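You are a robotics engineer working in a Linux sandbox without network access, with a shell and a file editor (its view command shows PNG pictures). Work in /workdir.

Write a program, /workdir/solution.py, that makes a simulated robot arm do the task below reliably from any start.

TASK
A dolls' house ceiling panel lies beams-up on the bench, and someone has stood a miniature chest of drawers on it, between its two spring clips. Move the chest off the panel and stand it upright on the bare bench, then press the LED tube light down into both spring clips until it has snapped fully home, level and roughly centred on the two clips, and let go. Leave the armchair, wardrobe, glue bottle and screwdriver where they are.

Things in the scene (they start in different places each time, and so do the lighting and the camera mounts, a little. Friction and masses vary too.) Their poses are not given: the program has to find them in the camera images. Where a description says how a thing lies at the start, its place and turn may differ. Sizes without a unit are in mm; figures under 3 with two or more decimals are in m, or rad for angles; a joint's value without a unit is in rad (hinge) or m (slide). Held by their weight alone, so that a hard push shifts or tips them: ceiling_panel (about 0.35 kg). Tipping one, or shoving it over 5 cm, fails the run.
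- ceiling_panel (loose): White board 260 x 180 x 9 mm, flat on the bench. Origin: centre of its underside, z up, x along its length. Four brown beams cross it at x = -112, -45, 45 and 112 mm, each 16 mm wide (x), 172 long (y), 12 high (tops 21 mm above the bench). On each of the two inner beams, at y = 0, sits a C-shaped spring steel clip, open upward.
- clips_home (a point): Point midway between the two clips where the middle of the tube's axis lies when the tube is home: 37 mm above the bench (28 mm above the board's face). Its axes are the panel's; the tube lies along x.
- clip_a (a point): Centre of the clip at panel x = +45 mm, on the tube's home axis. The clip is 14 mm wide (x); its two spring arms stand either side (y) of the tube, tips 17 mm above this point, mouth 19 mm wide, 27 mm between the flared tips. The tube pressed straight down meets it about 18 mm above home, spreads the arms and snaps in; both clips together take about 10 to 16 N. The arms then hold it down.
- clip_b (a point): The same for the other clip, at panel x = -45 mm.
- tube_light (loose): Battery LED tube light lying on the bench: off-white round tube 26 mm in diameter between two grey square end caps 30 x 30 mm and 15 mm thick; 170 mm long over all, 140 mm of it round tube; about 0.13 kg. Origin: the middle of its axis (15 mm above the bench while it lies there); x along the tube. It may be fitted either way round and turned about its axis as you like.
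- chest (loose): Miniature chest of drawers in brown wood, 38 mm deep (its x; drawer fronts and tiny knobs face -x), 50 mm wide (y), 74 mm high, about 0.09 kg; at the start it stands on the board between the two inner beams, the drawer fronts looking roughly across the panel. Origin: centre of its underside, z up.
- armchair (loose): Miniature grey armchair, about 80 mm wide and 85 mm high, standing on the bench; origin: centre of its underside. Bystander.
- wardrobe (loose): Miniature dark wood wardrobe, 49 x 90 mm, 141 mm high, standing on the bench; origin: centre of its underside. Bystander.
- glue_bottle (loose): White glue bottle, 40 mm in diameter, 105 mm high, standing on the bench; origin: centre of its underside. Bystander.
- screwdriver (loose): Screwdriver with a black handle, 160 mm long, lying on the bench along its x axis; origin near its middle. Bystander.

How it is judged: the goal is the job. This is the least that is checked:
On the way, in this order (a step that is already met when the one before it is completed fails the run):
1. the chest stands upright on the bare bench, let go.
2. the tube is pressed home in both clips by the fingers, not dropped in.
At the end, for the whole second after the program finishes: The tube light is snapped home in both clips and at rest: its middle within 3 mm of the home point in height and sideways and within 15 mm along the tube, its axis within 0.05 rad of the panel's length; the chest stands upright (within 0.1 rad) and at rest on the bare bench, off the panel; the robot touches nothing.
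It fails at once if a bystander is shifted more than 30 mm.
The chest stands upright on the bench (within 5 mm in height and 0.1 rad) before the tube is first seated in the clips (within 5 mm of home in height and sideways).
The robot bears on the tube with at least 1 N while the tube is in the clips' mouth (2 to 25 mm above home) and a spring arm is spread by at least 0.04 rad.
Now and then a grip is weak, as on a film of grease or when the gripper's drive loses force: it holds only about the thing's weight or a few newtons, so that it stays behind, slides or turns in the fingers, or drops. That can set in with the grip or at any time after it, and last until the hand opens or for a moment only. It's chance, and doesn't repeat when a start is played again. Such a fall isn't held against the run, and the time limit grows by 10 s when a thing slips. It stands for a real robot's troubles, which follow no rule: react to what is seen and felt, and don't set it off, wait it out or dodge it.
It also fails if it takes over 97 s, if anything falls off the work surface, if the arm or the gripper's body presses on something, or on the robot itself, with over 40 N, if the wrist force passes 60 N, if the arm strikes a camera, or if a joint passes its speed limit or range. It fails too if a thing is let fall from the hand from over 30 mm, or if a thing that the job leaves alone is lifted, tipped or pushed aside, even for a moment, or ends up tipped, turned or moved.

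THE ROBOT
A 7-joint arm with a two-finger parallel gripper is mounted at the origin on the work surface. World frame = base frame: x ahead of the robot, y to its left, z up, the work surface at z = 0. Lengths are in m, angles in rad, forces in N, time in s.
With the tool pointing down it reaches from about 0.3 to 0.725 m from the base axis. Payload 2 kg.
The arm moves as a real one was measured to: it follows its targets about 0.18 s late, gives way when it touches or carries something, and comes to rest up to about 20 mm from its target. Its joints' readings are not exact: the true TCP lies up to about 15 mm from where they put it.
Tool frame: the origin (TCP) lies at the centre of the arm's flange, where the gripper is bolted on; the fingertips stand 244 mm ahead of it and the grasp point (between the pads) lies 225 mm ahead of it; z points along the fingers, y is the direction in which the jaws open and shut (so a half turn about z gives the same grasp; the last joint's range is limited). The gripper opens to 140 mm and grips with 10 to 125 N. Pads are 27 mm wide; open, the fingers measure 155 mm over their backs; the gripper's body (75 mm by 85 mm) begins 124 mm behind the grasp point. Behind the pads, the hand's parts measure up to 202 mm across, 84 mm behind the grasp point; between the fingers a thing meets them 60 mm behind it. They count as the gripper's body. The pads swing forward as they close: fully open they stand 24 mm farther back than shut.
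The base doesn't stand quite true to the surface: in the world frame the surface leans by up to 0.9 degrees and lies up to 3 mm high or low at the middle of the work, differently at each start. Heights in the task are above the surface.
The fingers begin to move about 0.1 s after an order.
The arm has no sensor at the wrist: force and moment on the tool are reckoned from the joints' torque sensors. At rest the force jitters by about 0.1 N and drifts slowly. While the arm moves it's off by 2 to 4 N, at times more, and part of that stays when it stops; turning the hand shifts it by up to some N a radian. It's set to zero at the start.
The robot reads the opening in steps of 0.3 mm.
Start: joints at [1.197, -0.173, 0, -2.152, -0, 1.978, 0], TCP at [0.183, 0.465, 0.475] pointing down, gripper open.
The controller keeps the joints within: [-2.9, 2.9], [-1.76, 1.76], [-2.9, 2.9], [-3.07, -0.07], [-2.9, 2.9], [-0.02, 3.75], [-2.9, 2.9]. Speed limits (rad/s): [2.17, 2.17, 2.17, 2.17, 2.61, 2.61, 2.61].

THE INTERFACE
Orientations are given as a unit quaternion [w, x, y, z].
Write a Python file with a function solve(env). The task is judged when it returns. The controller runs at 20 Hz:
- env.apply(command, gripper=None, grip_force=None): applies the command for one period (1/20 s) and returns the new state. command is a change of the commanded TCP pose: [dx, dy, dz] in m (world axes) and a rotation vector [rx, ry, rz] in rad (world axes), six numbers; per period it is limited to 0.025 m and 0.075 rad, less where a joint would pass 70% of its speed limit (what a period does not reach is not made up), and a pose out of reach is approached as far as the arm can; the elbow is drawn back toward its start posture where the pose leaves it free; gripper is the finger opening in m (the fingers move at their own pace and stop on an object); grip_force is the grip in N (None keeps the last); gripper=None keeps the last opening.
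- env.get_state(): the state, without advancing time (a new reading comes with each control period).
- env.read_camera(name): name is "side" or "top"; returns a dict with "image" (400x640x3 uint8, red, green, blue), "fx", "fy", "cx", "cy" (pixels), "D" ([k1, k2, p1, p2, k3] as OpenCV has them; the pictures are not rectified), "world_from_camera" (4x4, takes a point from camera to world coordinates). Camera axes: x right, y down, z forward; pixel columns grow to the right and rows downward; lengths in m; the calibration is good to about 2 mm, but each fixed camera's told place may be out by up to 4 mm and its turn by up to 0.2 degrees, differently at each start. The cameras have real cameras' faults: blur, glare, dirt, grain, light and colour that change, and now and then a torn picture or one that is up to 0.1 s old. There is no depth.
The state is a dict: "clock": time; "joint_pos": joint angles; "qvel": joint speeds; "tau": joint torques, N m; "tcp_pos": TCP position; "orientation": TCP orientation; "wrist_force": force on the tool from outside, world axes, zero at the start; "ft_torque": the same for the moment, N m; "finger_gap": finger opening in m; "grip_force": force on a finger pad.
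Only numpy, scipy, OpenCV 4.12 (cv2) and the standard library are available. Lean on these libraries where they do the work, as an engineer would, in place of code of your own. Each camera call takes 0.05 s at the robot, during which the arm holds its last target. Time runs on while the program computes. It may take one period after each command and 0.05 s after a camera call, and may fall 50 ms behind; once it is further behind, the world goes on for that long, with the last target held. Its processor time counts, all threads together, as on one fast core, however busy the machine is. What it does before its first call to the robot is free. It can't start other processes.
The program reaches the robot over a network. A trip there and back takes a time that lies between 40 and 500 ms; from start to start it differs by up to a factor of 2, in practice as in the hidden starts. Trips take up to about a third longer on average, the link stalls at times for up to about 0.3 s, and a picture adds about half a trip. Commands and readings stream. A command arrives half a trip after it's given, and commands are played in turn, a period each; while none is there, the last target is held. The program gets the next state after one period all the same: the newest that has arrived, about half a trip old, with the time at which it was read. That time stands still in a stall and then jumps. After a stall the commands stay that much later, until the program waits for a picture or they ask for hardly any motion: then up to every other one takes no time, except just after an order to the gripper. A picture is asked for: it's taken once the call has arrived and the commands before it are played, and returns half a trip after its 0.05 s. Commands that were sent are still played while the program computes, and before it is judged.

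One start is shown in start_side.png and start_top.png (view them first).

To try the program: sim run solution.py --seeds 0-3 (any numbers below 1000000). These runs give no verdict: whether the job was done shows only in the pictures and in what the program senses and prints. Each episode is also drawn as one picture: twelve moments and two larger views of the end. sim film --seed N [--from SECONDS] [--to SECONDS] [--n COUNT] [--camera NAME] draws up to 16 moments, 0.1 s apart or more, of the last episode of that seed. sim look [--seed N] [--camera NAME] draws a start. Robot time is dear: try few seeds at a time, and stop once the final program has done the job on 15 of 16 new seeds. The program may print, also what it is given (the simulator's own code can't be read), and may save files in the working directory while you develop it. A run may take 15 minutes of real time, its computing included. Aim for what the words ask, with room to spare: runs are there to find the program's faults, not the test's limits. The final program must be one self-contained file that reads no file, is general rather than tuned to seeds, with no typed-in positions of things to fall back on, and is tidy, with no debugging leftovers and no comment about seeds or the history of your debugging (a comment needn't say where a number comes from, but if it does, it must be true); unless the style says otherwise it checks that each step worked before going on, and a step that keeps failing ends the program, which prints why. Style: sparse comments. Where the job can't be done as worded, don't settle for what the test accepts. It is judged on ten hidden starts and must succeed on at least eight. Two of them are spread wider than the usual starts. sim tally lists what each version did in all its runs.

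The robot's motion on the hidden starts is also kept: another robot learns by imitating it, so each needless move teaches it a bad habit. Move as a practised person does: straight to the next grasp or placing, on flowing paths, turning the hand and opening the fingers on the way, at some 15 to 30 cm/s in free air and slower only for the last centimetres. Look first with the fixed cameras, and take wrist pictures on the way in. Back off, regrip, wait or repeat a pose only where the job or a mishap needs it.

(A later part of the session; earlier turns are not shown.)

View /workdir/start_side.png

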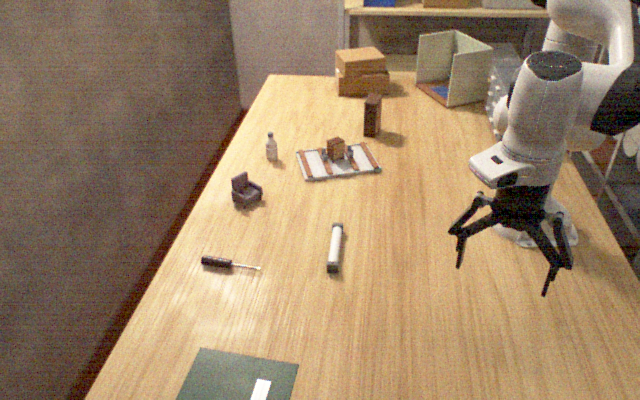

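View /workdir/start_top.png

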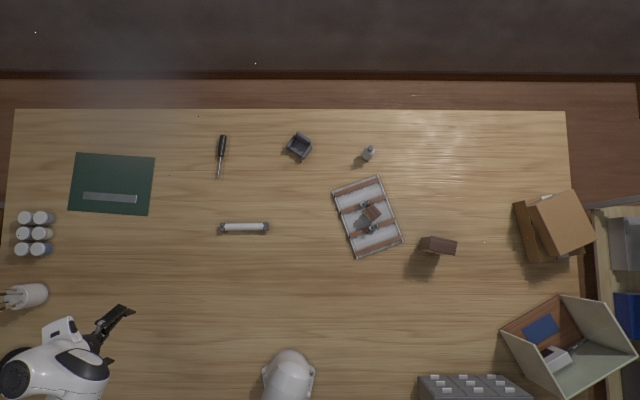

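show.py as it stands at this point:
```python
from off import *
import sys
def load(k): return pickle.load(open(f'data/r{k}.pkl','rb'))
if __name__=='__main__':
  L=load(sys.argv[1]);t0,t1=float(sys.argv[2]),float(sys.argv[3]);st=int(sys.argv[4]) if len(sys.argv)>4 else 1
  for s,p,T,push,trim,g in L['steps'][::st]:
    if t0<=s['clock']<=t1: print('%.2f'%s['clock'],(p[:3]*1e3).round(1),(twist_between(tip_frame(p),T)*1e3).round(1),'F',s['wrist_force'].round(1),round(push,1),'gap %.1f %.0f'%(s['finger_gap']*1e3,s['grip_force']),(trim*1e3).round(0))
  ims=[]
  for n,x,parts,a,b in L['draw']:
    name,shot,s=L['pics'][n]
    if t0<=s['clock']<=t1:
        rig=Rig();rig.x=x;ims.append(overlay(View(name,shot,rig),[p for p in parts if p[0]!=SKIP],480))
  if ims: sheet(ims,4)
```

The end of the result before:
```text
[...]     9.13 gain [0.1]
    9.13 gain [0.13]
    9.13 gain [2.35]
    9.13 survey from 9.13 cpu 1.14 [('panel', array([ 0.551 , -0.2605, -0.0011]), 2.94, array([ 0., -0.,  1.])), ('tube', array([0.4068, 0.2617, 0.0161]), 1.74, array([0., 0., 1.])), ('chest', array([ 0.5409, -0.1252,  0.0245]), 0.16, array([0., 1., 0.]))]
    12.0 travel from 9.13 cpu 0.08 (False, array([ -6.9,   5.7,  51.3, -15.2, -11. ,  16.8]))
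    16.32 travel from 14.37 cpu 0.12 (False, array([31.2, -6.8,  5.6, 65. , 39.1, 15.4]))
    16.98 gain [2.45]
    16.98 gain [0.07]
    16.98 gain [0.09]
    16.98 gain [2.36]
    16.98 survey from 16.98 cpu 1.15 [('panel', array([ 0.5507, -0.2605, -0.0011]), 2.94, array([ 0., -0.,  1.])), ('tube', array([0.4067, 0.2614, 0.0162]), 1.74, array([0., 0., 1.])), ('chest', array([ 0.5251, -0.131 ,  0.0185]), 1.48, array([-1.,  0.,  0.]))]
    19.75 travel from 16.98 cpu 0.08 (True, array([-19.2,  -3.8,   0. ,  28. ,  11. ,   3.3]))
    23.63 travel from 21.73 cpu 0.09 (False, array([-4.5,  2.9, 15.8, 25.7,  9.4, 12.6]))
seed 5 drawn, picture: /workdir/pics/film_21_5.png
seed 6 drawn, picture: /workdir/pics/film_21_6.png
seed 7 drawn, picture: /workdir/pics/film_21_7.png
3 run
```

```bash
cd /workdir; python3 show.py 46025 17 26 2 | cut -c1-120; cp z.png z1.png; cat > sv.py <<'E'
from show import *
ims=[]
for key in sys.argv[1:]:
  L=load(key)
  for n,(name,shot,s) in enumerate(L['pics']):
    if n>1 and np.hypot(*s['tcp_pos'][:2])<.34 and len([1 for i in ims if i[0]==key])<4:
        im=shot['image'][90:330,170:490];ims.append((key,cv2.resize(im,None,fx=1.6,fy=1.6,interpolation=cv2.INTER_CUBIC)))
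sheet([i[1] for i in ims],4,'z2.png')
E
python3 sv.py 41735 39539 46025
```

View /workdir/z1.png

View /workdir/z2.png

```text
17.04 [531.3 262.3  61.9] [-8.  -8.1 34.8 -3.8  2.4 18.4] F [-0.6 -2.9  0.8] 0.0 gap 22.6 60 [-0. -1. -1. -3. -2. -1.]
17.05 [531.3 262.3  61.9] [-7.8 -7.8 34.2 -3.6  1.9 17.2] F [ 0.9 -1.8  1.1] 0.0 gap 22.6 60 [-0. -1. -1. -3. -2. -1.]
17.26 [531.3 262.3  61.9] [-2.5 -4.6  5.3 -3.   1.   2.2] F [ 1.2 -1.8 -2.1] 0.0 gap 22.6 60 [-0. -1. -0. -3. -1. -1.]
18.12 [531.3 262.3  61.9] [-0.3 -0.5 -0.8 -2.7  3.4  1.1] F [ 0.5 -2.5 -1.9] 0.0 gap 22.6 60 [ 0. -0. -1. -3. -2. -1.]
18.23 [531.3 262.3  61.4] [-0.3 -0.5 -0.3 -2.7  3.3  1.1] F [ 0.5 -2.2 -1.5] 0.0 gap 22.6 60 [-0. -0. -1. -2. -2. -1.]
18.32 [531.5 262.3  59.8] [-0.4 -0.5  1.3 -2.7  3.3  1.1] F [ 0.3 -2.3 -1.3] 0.0 gap 22.6 60 [-0. -0. -1. -2. -3. -1.]
18.43 [531.7 262.3  56.8] [-0.5 -0.4  4.3 -2.4  2.7  1.1] F [ 0.5 -1.9 -1.3] 0.0 gap 22.6 60 [-0. -0. -1. -1. -3. -1.]
18.52 [532.1 262.3  52.3] [-0.4 -0.2  8.1 -1.7  1.4  1.1] F [ 0.7 -2.6 -0.1] 0.0 gap 22.6 60 [-0. -0. -1. -1. -3. -1.]
18.62 [532.6 262.3  46.8] [-0.2 -0.1 11.2 -1.   0.2  0.7] F [-0.8 -2.2 -0.6] 0.0 gap 22.6 60 [-0. -0. -0. -1. -3. -1.]
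18.73 [533.1 262.4  40.8] [-0.2 -0.4 12.4 -0.8 -0.5 -0. ] F [ 0.8 -3.  -0.7] 0.0 gap 22.6 60 [-0. -0. -0. -1. -3. -1.]
18.82 [533.6 262.4  34.8] [-0.3 -0.6 12.7 -1.  -0.4 -0.6] F [ 0.4 -1.9 -1.3] 0.0 gap 22.6 60 [-0. -0. -0. -1. -3. -1.]
18.93 [534.  262.4  29.6] [ 0.6  0.3 14.3  0.3 -3.5  0. ] F [-0.7 -2.9  8.8] 0.0 gap 22.6 61 [-0. -0. -0. -1. -3. -1.]
19.02 [534.4 262.4  25.6] [ 0.2  0.2 18.2 -0.2 -3.6  0.1] F [-1.6 -3.   8.1] 1.0 gap 22.6 61 [-0. -0. -0. -1. -3. -1.]
19.12 [534.6 262.4  23.1] [-0.   0.2 20.7 -0.5 -3.7  0.3] F [-1.3 -2.8  9.6] 2.0 gap 22.6 61 [-0. -0. -0. -1. -3. -1.]
19.23 [534.7 262.4  21.9] [ 0.1  0.2 21.5 -0.6 -4.1  0.2] F [-1.1 -2.8 11.1] 3.0 gap 22.6 61 [-0. -0. -0. -1. -2. -1.]
19.32 [534.7 262.4  21.7] [ 0.6  0.2 21.  -0.3 -5.1 -0.1] F [-0.3 -2.8 12.3] 4.0 gap 22.6 61 [-0. -0. -0. -1. -2. -1.]
19.43 [534.7 262.4  21.7] [ 1.1  0.1 20.  -0.  -5.9 -0.5] F [-0.3 -4.  13.1] 5.0 gap 22.6 61 [-0. -0. -0. -1. -2. -1.]
19.52 [534.7 262.4  21.7] [ 1.6 -0.  18.4  0.1 -6.5 -1. ] F [-0.8 -3.2 11.1] 6.0 gap 22.6 61 [-0. -0. -0. -1. -2. -1.]
19.62 [534.7 262.4  21.7] [ 2.1 -0.2 15.2 -0.  -6.5 -1.6] F [ 0.7 -3.   8.6] 7.0 gap 22.6 61 [-0. -0. -0. -1. -2. -1.]
19.73 [534.7 262.4  21.7] [ 1.5 -0.6  8.3 -1.3 -3.6 -1.8] F [ 2.  -2.1 -0.1] 8.0 gap 22.6 60 [-0. -0. -0. -1. -2. -1.]
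19.82 [534.7 262.4  21.7] [ 0.9 -0.6  4.1 -2.4 -1.7 -1.3] F [-1.4 -2.9 13.7] 9.8 gap 22.6 61 [-0. -0. -0. -1. -2. -1.]
19.93 [534.7 262.4  21.7] [ 0.9 -0.6  4.1 -2.8 -1.8 -1. ] F [-1.2 -2.8 13.9] 12.4 gap 22.6 61 [-0. -0. -0. -1. -2. -1.]
20.02 [534.7 262.4  21.7] [ 0.9 -0.6  4.1 -3.2 -2.  -0.8] F [-1.5 -2.6 14.1] 15.0 gap 22.6 61 [-0. -0. -0. -1. -2. -1.]
20.12 [534.7 262.4  21.7] [ 0.8 -0.7  4.  -3.7 -2.1 -0.6] F [-0.9 -2.1 15.7] 17.6 gap 22.6 62 [-0. -0. -0. -1. -2. -1.]
20.15 [534.7 262.4  21.7] [ 0.8 -0.7  4.  -3.9 -2.1 -0.5] F [-0.8 -1.7 16.2] 20.2 gap 22.6 62 [-0. -0. -0. -1. -2. -1.]
20.15 [535.5 261.7  25.6] [ 0.   0.   0.  -3.9 -2.1 -0.5] F [-0.8 -1.7 16.2] 3.5 gap 22.6 62 [-0. -0. -0. -1. -2. -1.]
20.43 [535.5 261.7  25.6] [-0.1 -0.1 -0.2 -5.  -2.3  0. ] F [-1.4 -2.1 20.9] 0.0 gap 22.6 62 [-0. -0. -0. -1. -2. -1.]
20.52 [535.5 261.7  25.6] [-0.1 -0.1 -0.2 -5.2 -2.3  0.1] F [-1.7 -2.3 22.2] 0.0 gap 22.6 62 [-0. -0. -0. -1. -2. -1.]
20.62 [535.5 261.7  25.6] [ 0.1 -0.   0.1 -5.  -2.9  0.1] F [-0.6 -2.3 13.2] 0.0 gap 22.6 61 [-0. -0. -0. -1. -2. -1.]
20.73 [535.5 261.7  25.6] [ 0.4  0.1  0.5 -4.6 -3.7  0.1] F [-0.6 -2.   2.6] 0.0 gap 22.6 60 [-0. -0. -0. -1. -2. -1.]
20.82 [535.5 261.7  25.6] [ 0.3 -0.1  0.1 -5.  -3.1 -0.1] F [ 0.7 -1.7  0.4] 0.0 gap 40.7 0 [-0. -0. -0. -1. -2. -1.]
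21.38 [533.7 261.7  28.2] [ 2.4 -0.6 -2.5 -4.8  2.  -0.2] F [ 1.  -3.1  0.3] 0.0 gap 49.9 0 [-0. -0. -0.  0. -2. -1.]
21.48 [531.8 261.6  30.8] [ 4.2 -0.5 -5.1 -4.4  7.3  0.7] F [ 0.5 -3.   0.2] 0.0 gap 49.9 0 [-0. -0. -0.  0. -2. -1.]
21.57 [531.8 261.6  30.8] [ 3.1 -0.3 -4.1 -4.4  6.1  1. ] F [ 2.1 -2.7 -0.8] 0.0 gap 49.9 0 [-0. -0. -0.  0. -1. -1.]
21.68 [531.8 261.6  30.8] [ 1.5  0.7 -1.4 -3.7  2.4  2.2] F [ 2.1 -1.6  1.8] 0.0 gap 49.9 0 [-0. -0. -0.  0. -1. -1.]
21.77 [531.8 261.6  30.8] [ 1.7  0.7 -1.3 -3.5  1.8  2.1] F [ 1.  -3.3  1.1] 0.0 gap 49.9 0 [-0. -0. -0.  0. -1. -1.]
21.88 [531.8 261.6  30.8] [ 1.7  0.7 -1.3 -3.5  1.8  2.1] F [ 0.8 -2.8  0.1] 0.0 gap 42.1 0 [-0. -0. -0.  0. -1. -1.]
21.98 [531.8 261.6  30.8] [ 1.9  0.6 -0.8 -3.3  1.2  1.8] F [ 2.  -2.6 -3.3] 0.0 gap 22.3 60 [-0. -0. -0.  0. -1. -1.]
22.07 [531.8 261.6  30.8] [ 1.9  0.6 -0.8 -3.5  1.3  1.7] F [ 0.3 -2.2 -0.3] 0.0 gap 22.3 60 [-0. -0. -0.  1. -1. -1.]
22.17 [531.7 261.6  29.6] [ 2.   0.5  0.4 -3.6 -0.5  1.7] F [ 0.3 -2.1  0.2] 0.0 gap 22.3 60 [-1. -1. -0.  1. -2. -1.]
22.27 [531.5 261.6  26.8] [ 2.3  0.5  3.1 -4.  -4.6  1.7] F [ 0.4 -2.1 -0.2] 0.0 gap 22.3 60 [-1. -1. -0.  1. -2. -1.]
22.38 [531.2 261.7  24.4] [ 2.4  0.5  5.5 -3.9 -7.8  1.1] F [ 0.5 -2.7  1.2] 0.5 gap 22.3 60 [-1. -1. -0.  1. -2. -1.]
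22.48 [531.2 261.7  23.7] [ 2.5  0.5  6.1 -2.9 -8.2  0.8] F [ 0.3 -3.   2.1] 1.5 gap 22.3 60 [-1. -1. -0.  1. -2. -1.]
22.57 [531.2 261.7  23.7] [ 2.5  0.5  6.1 -1.8 -7.6  0.7] F [-0.5 -2.8  1.9] 2.5 gap 22.3 60 [-1. -1. -0.  1. -1. -1.]
22.68 [531.2 261.7  23.7] [ 2.5  0.4  6.1 -1.8 -7.6  0.6] F [-0.7 -2.4  1.9] 3.5 gap 22.3 60 [-1. -1. -0.  1. -1. -1.]
22.77 [531.2 261.7  23.7] [ 2.4  0.4  6.1 -1.8 -7.5  0.6] F [-1.3 -2.3  3.9] 4.5 gap 22.3 61 [-1. -1. -0.  1. -1. -1.]
22.88 [531.2 261.7  23.7] [ 2.4  0.4  6.  -1.8 -7.5  0.5] F [-1.6 -2.4  5.3] 5.5 gap 22.3 61 [-1. -1. -0.  1. -1. -1.]
22.98 [531.2 261.7  23.7] [ 2.4  0.3  6.  -1.9 -7.4  0.5] F [-1.3 -2.3  6.2] 6.5 gap 22.3 61 [-1. -1. -0.  1. -1. -1.]
23.07 [531.2 261.7  23.7] [ 2.4  0.3  6.  -1.9 -7.3  0.5] F [-1.3 -2.2  7.1] 7.5 gap 22.3 61 [-1. -1. -0.  1. -1. -1.]
23.18 [531.2 261.7  23.7] [ 2.3  0.3  5.9 -2.  -7.2  0.5] F [-1.1 -2.2  8.1] 8.5 gap 22.3 61 [-1. -1. -0.  1. -1. -1.]
23.27 [531.2 261.7  23.7] [ 2.3  0.3  5.9 -2.  -7.2  0.5] F [-1.2 -2.3  9.2] 9.5 gap 22.3 61 [-1. -1. -0.  1. -1. -1.]
23.38 [531.2 261.7  23.7] [ 2.3  0.3  5.8 -2.2 -7.1  0.6] F [-1.2 -2.5 10.3] 10.5 gap 22.3 61 [-1. -1. -0.  1. -1. -1.]
23.47 [531.2 261.7  23.7] [ 2.2  0.2  5.8 -2.3 -7.1  0.7] F [-1.1 -2.4 11.3] 11.5 gap 22.3 61 [-1. -1. -0.  1. -1. -1.]
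23.57 [531.2 261.7  23.7] [ 2.2  0.2  5.8 -2.5 -7.2  0.7] F [-1.5 -2.4 12.3] 12.5 gap 22.3 61 [-1. -1. -0.  1. -1. -1.]
23.68 [531.2 261.7  23.7] [ 2.2  0.2  5.7 -2.7 -7.2  0.8] F [-1.5 -2.6 13.6] 13.5 gap 22.3 61 [-1. -1. -0.  1. -1. -1.]
23.77 [531.2 261.7  23.7] [ 2.2  0.2  5.7 -2.8 -7.2  0.9] F [-1.5 -2.6 14.6] 14.5 gap 22.3 62 [-1. -1. -0.  1. -1. -1.]
23.87 [531.2 261.7  23.7] [ 2.1  0.2  5.7 -3.  -7.2  1. ] F [-1.4 -2.4 15.3] 15.5 gap 22.3 62 [-1. -1. -0.  1. -1. -1.]
23.98 [531.2 261.7  23.7] [ 2.1  0.2  5.6 -3.2 -7.1  1. ] F [-1.4 -2.7 16.2] 16.5 gap 22.3 62 [-1. -1. -0.  1. -1. -1.]
24.07 [531.2 261.7  23.7] [ 2.1  0.2  5.6 -3.3 -7.1  1.1] F [-1.3 -2.9 17.4] 17.5 gap 22.3 62 [-1. -1. -0.  1. -1. -1.]
24.18 [531.2 261.7  23.7] [ 2.1  0.1  5.5 -3.4 -7.1  1.1] F [-1.4 -2.9 18.5] 18.5 gap 22.3 62 [-1. -1. -0.  1. -1. -1.]
24.27 [531.2 261.7  23.7] [ 2.   0.1  5.5 -3.6 -7.1  1.2] F [-1.5 -3.  19.4] 19.5 gap 22.3 62 [-1. -1. -0.  1. -1. -1.]
24.38 [531.2 261.7  23.7] [ 2.   0.1  5.5 -3.7 -7.1  1.3] F [-1.3 -3.2 20.5] 20.5 gap 22.3 62 [-1. -1. -0.  1. -1. -1.]
24.46 [531.2 261.7  23.7] [ 2.   0.1  5.4 -3.8 -7.1  1.3] F [-1.5 -3.4 21.5] 21.5 gap 22.3 62 [-1. -1. -0.  1. -1. -1.]
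24.57 [531.2 261.7  23.7] [ 2.   0.1  5.4 -3.9 -7.1  1.3] F [-1.5 -3.4 22.4] 22.5 gap 22.3 62 [-1. -1. -0.  1. -1. -1.]
24.68 [531.2 261.7  23.7] [ 1.9  0.1  5.4 -4.1 -7.1  1.4] F [-1.5 -3.6 23.7] 23.5 gap 22.3 62 [-1. -1. -0.  1. -1. -1.]
24.77 [531.2 261.7  23.7] [ 1.9  0.1  5.3 -4.2 -7.   1.4] F [-1.9 -3.5 24.7] 24.5 gap 22.3 63 [-1. -1. -0.  1. -1. -1.]
24.88 [531.2 261.7  23.7] [ 1.9  0.1  5.3 -4.3 -7.   1.5] F [-1.9 -3.8 26.1] 25.5 gap 22.3 63 [-1. -1. -0.  1. -1. -1.]
24.98 [533.1 261.7  29. ] [-0.  -0.  -0.  -4.4 -7.   1.5] F [-1.9 -3.7 27.2] 5.0 gap 22.3 63 [-1. -1. -0.  1. -1. -1.]
25.07 [533.1 261.7  29. ] [-0.  -0.  -0.1 -4.5 -7.   1.6] F [-2.  -3.7 28.4] 0.0 gap 22.3 63 [-1. -1. -0.  1. -1. -1.]
25.18 [533.1 261.7  29. ] [ 0.5  0.2  0.7 -3.8 -8.3  1.5] F [-0.6 -2.4  6.9] 0.0 gap 22.3 61 [-1. -1. -0.  1. -1. -1.]
25.27 [533.1 261.7  29. ] [ 0.6  0.2  0.6 -3.9 -8.3  1.5] F [-0.3 -2.2  0.8] 0.0 gap 28.2 0 [-1. -1. -0.  1. -1. -1.]
25.67 [532.9 261.7  29.2] [ 0.9 -0.6  0.1 -4.3 -6.5  0.3] F [ 1.6 -1.4 -0.2] 0.0 gap 49.9 0 [-0. -1. -0.  1. -1. -1.]
25.76 [531.9 261.5  31.2] [ 1.9 -0.4 -2.  -3.3  5.7 -0.2] F [ 1.5 -1.7 -0.1] 0.0 gap 49.9 0 [-0. -1. -0.  2.  0. -1.]
25.87 [531.8 261.5  31.5] [ 2.  -0.3 -2.2 -3.1  7.1 -0.1] F [ 2.1 -1.8 -0.2] 0.0 gap 49.9 0 [-0. -1. -0.  2.  0. -1.]
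25.97 [531.8 261.5  31.5] [ 1.   0.2 -1.4 -2.   2.6  0.4] F [-1.3 -3.4  0.8] 0.0 gap 49.9 0 [-0. -1. -0.  2.  0. -1.]
```

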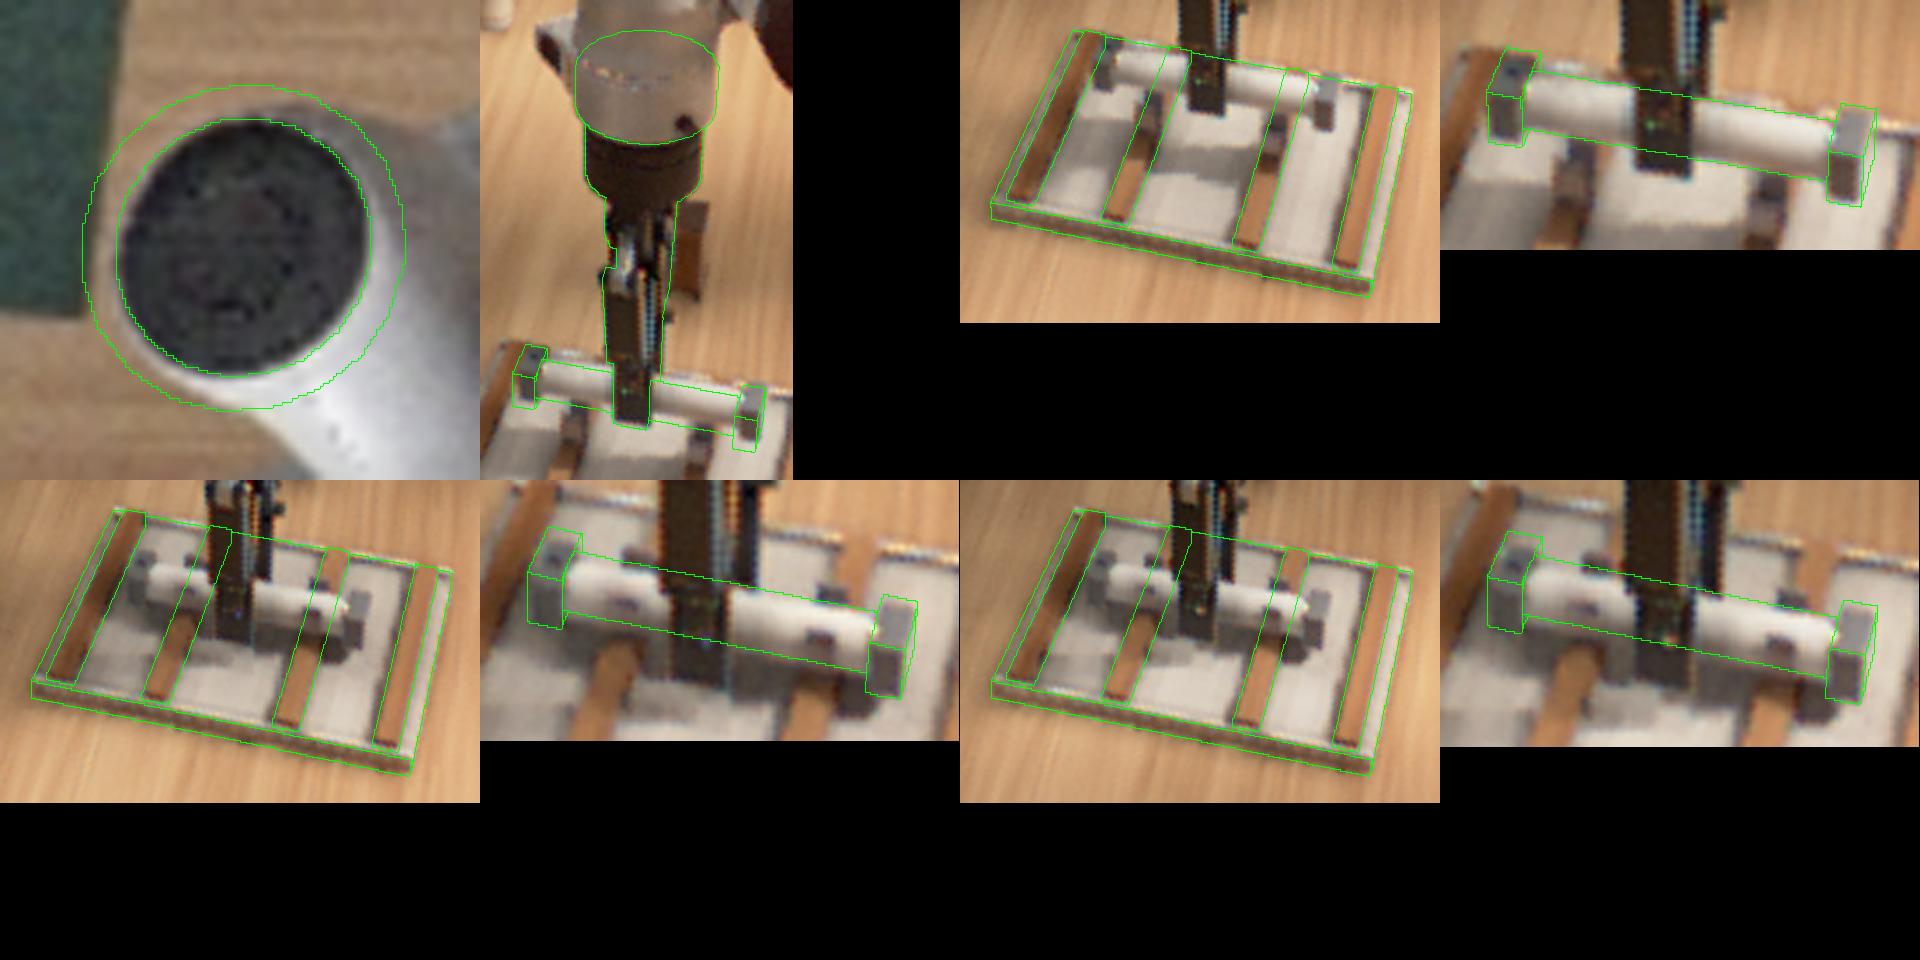

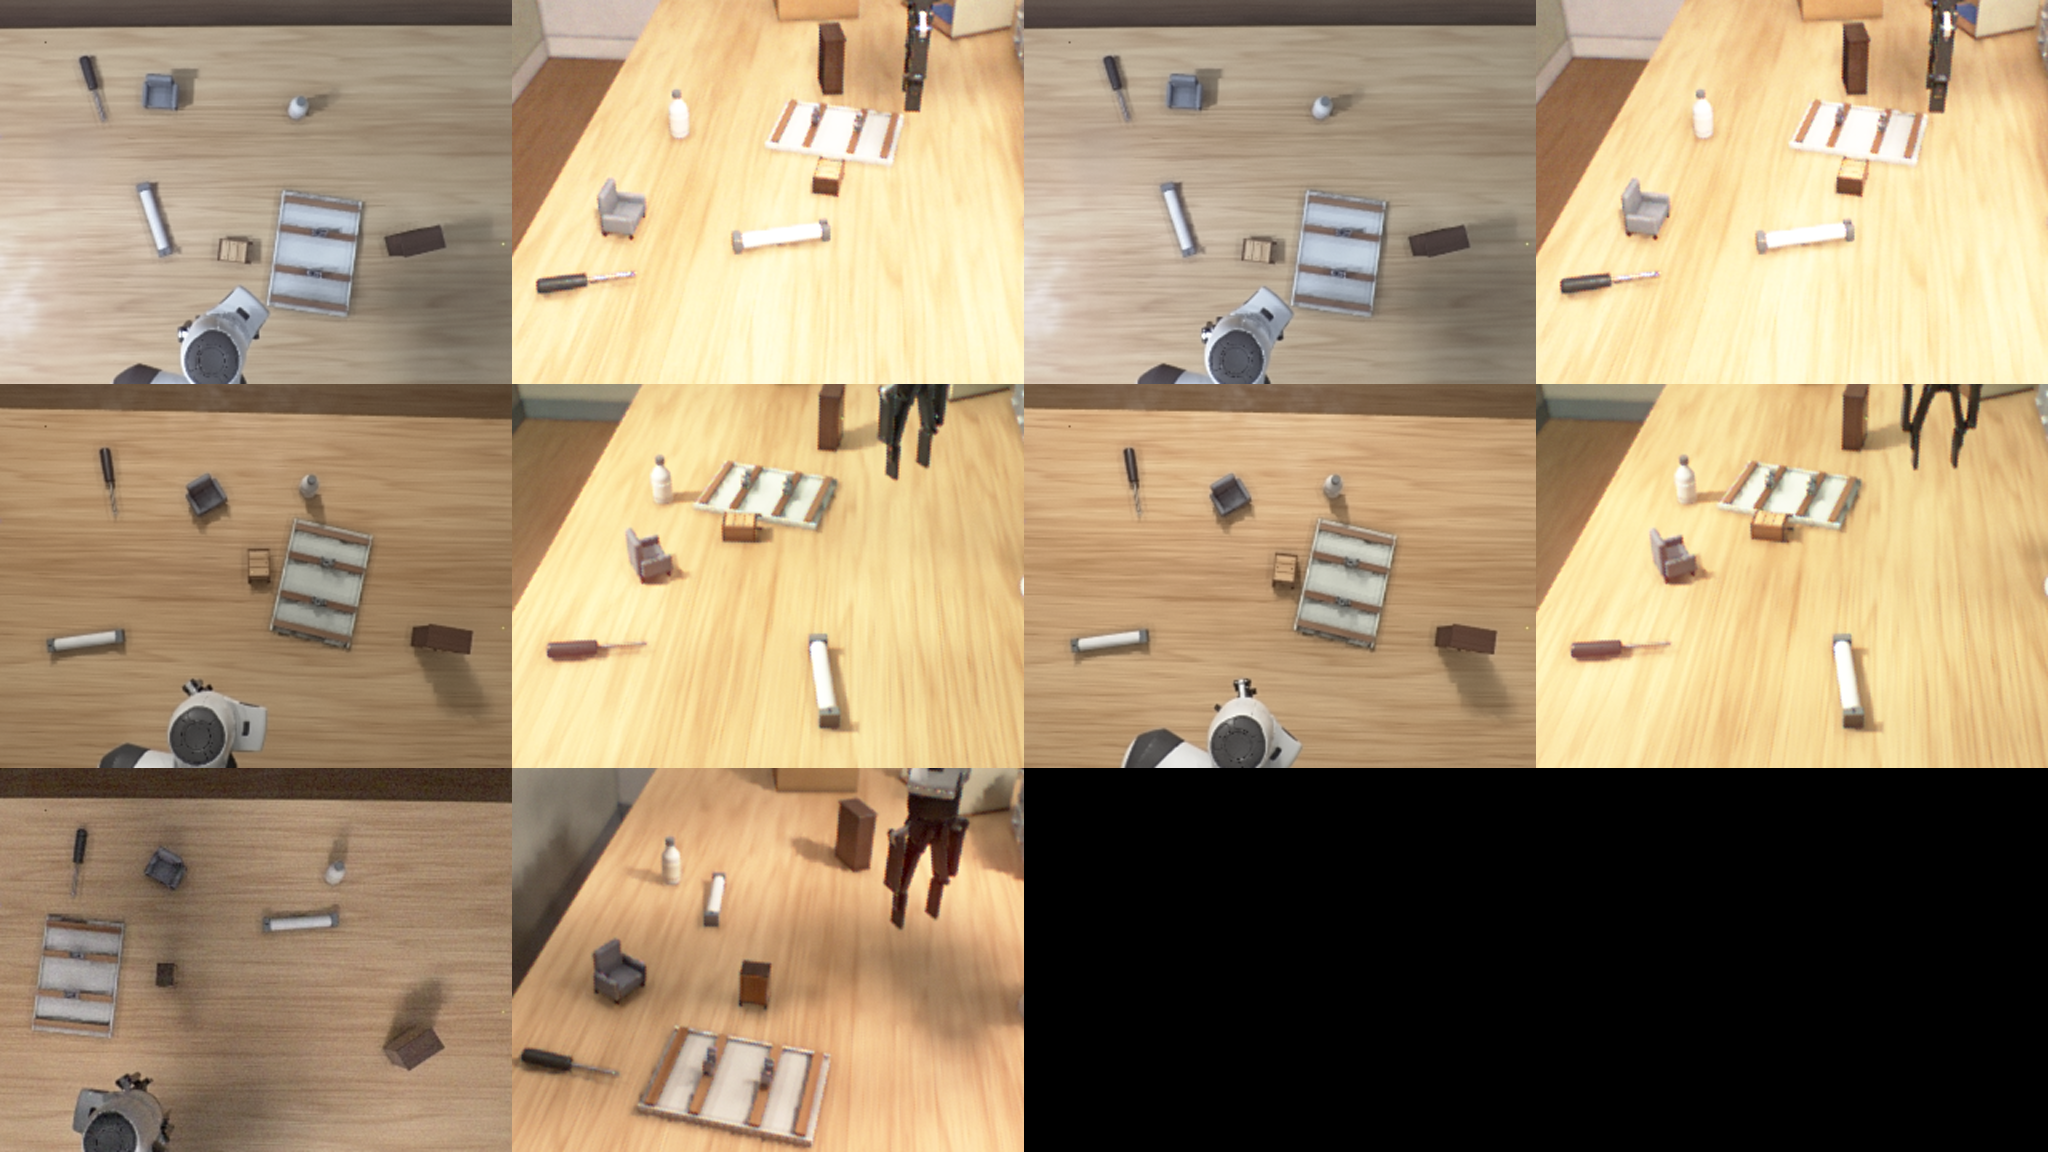

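```bash
cd /workdir; cat > sv2.py <<'E'
from show import *
ims=[]
for key,c in((41735,(.40,-.09,.02)),(39539,(.555,-.11,.02)),(46025,(.532,.057,.035))):
  L=load(key);rig=Rig();rig.x=L['scene'][0];k=0
  for n,(name,shot,s) in enumerate(L['pics']):
    if n>1 and np.hypot(*s['tcp_pos'][:2])<.34 and k<2:
        k+=1;u=View(name,shot,rig).project(np.array(c)).astype(int);ims.append(cv2.resize(shot['image'][u[1]-25:u[1]+25,u[0]-25:u[0]+25],None,fx=10,fy=10,interpolation=cv2.INTER_CUBIC))
sheet(ims,4)
E
python3 sv2.py
```

View /workdir/z.png

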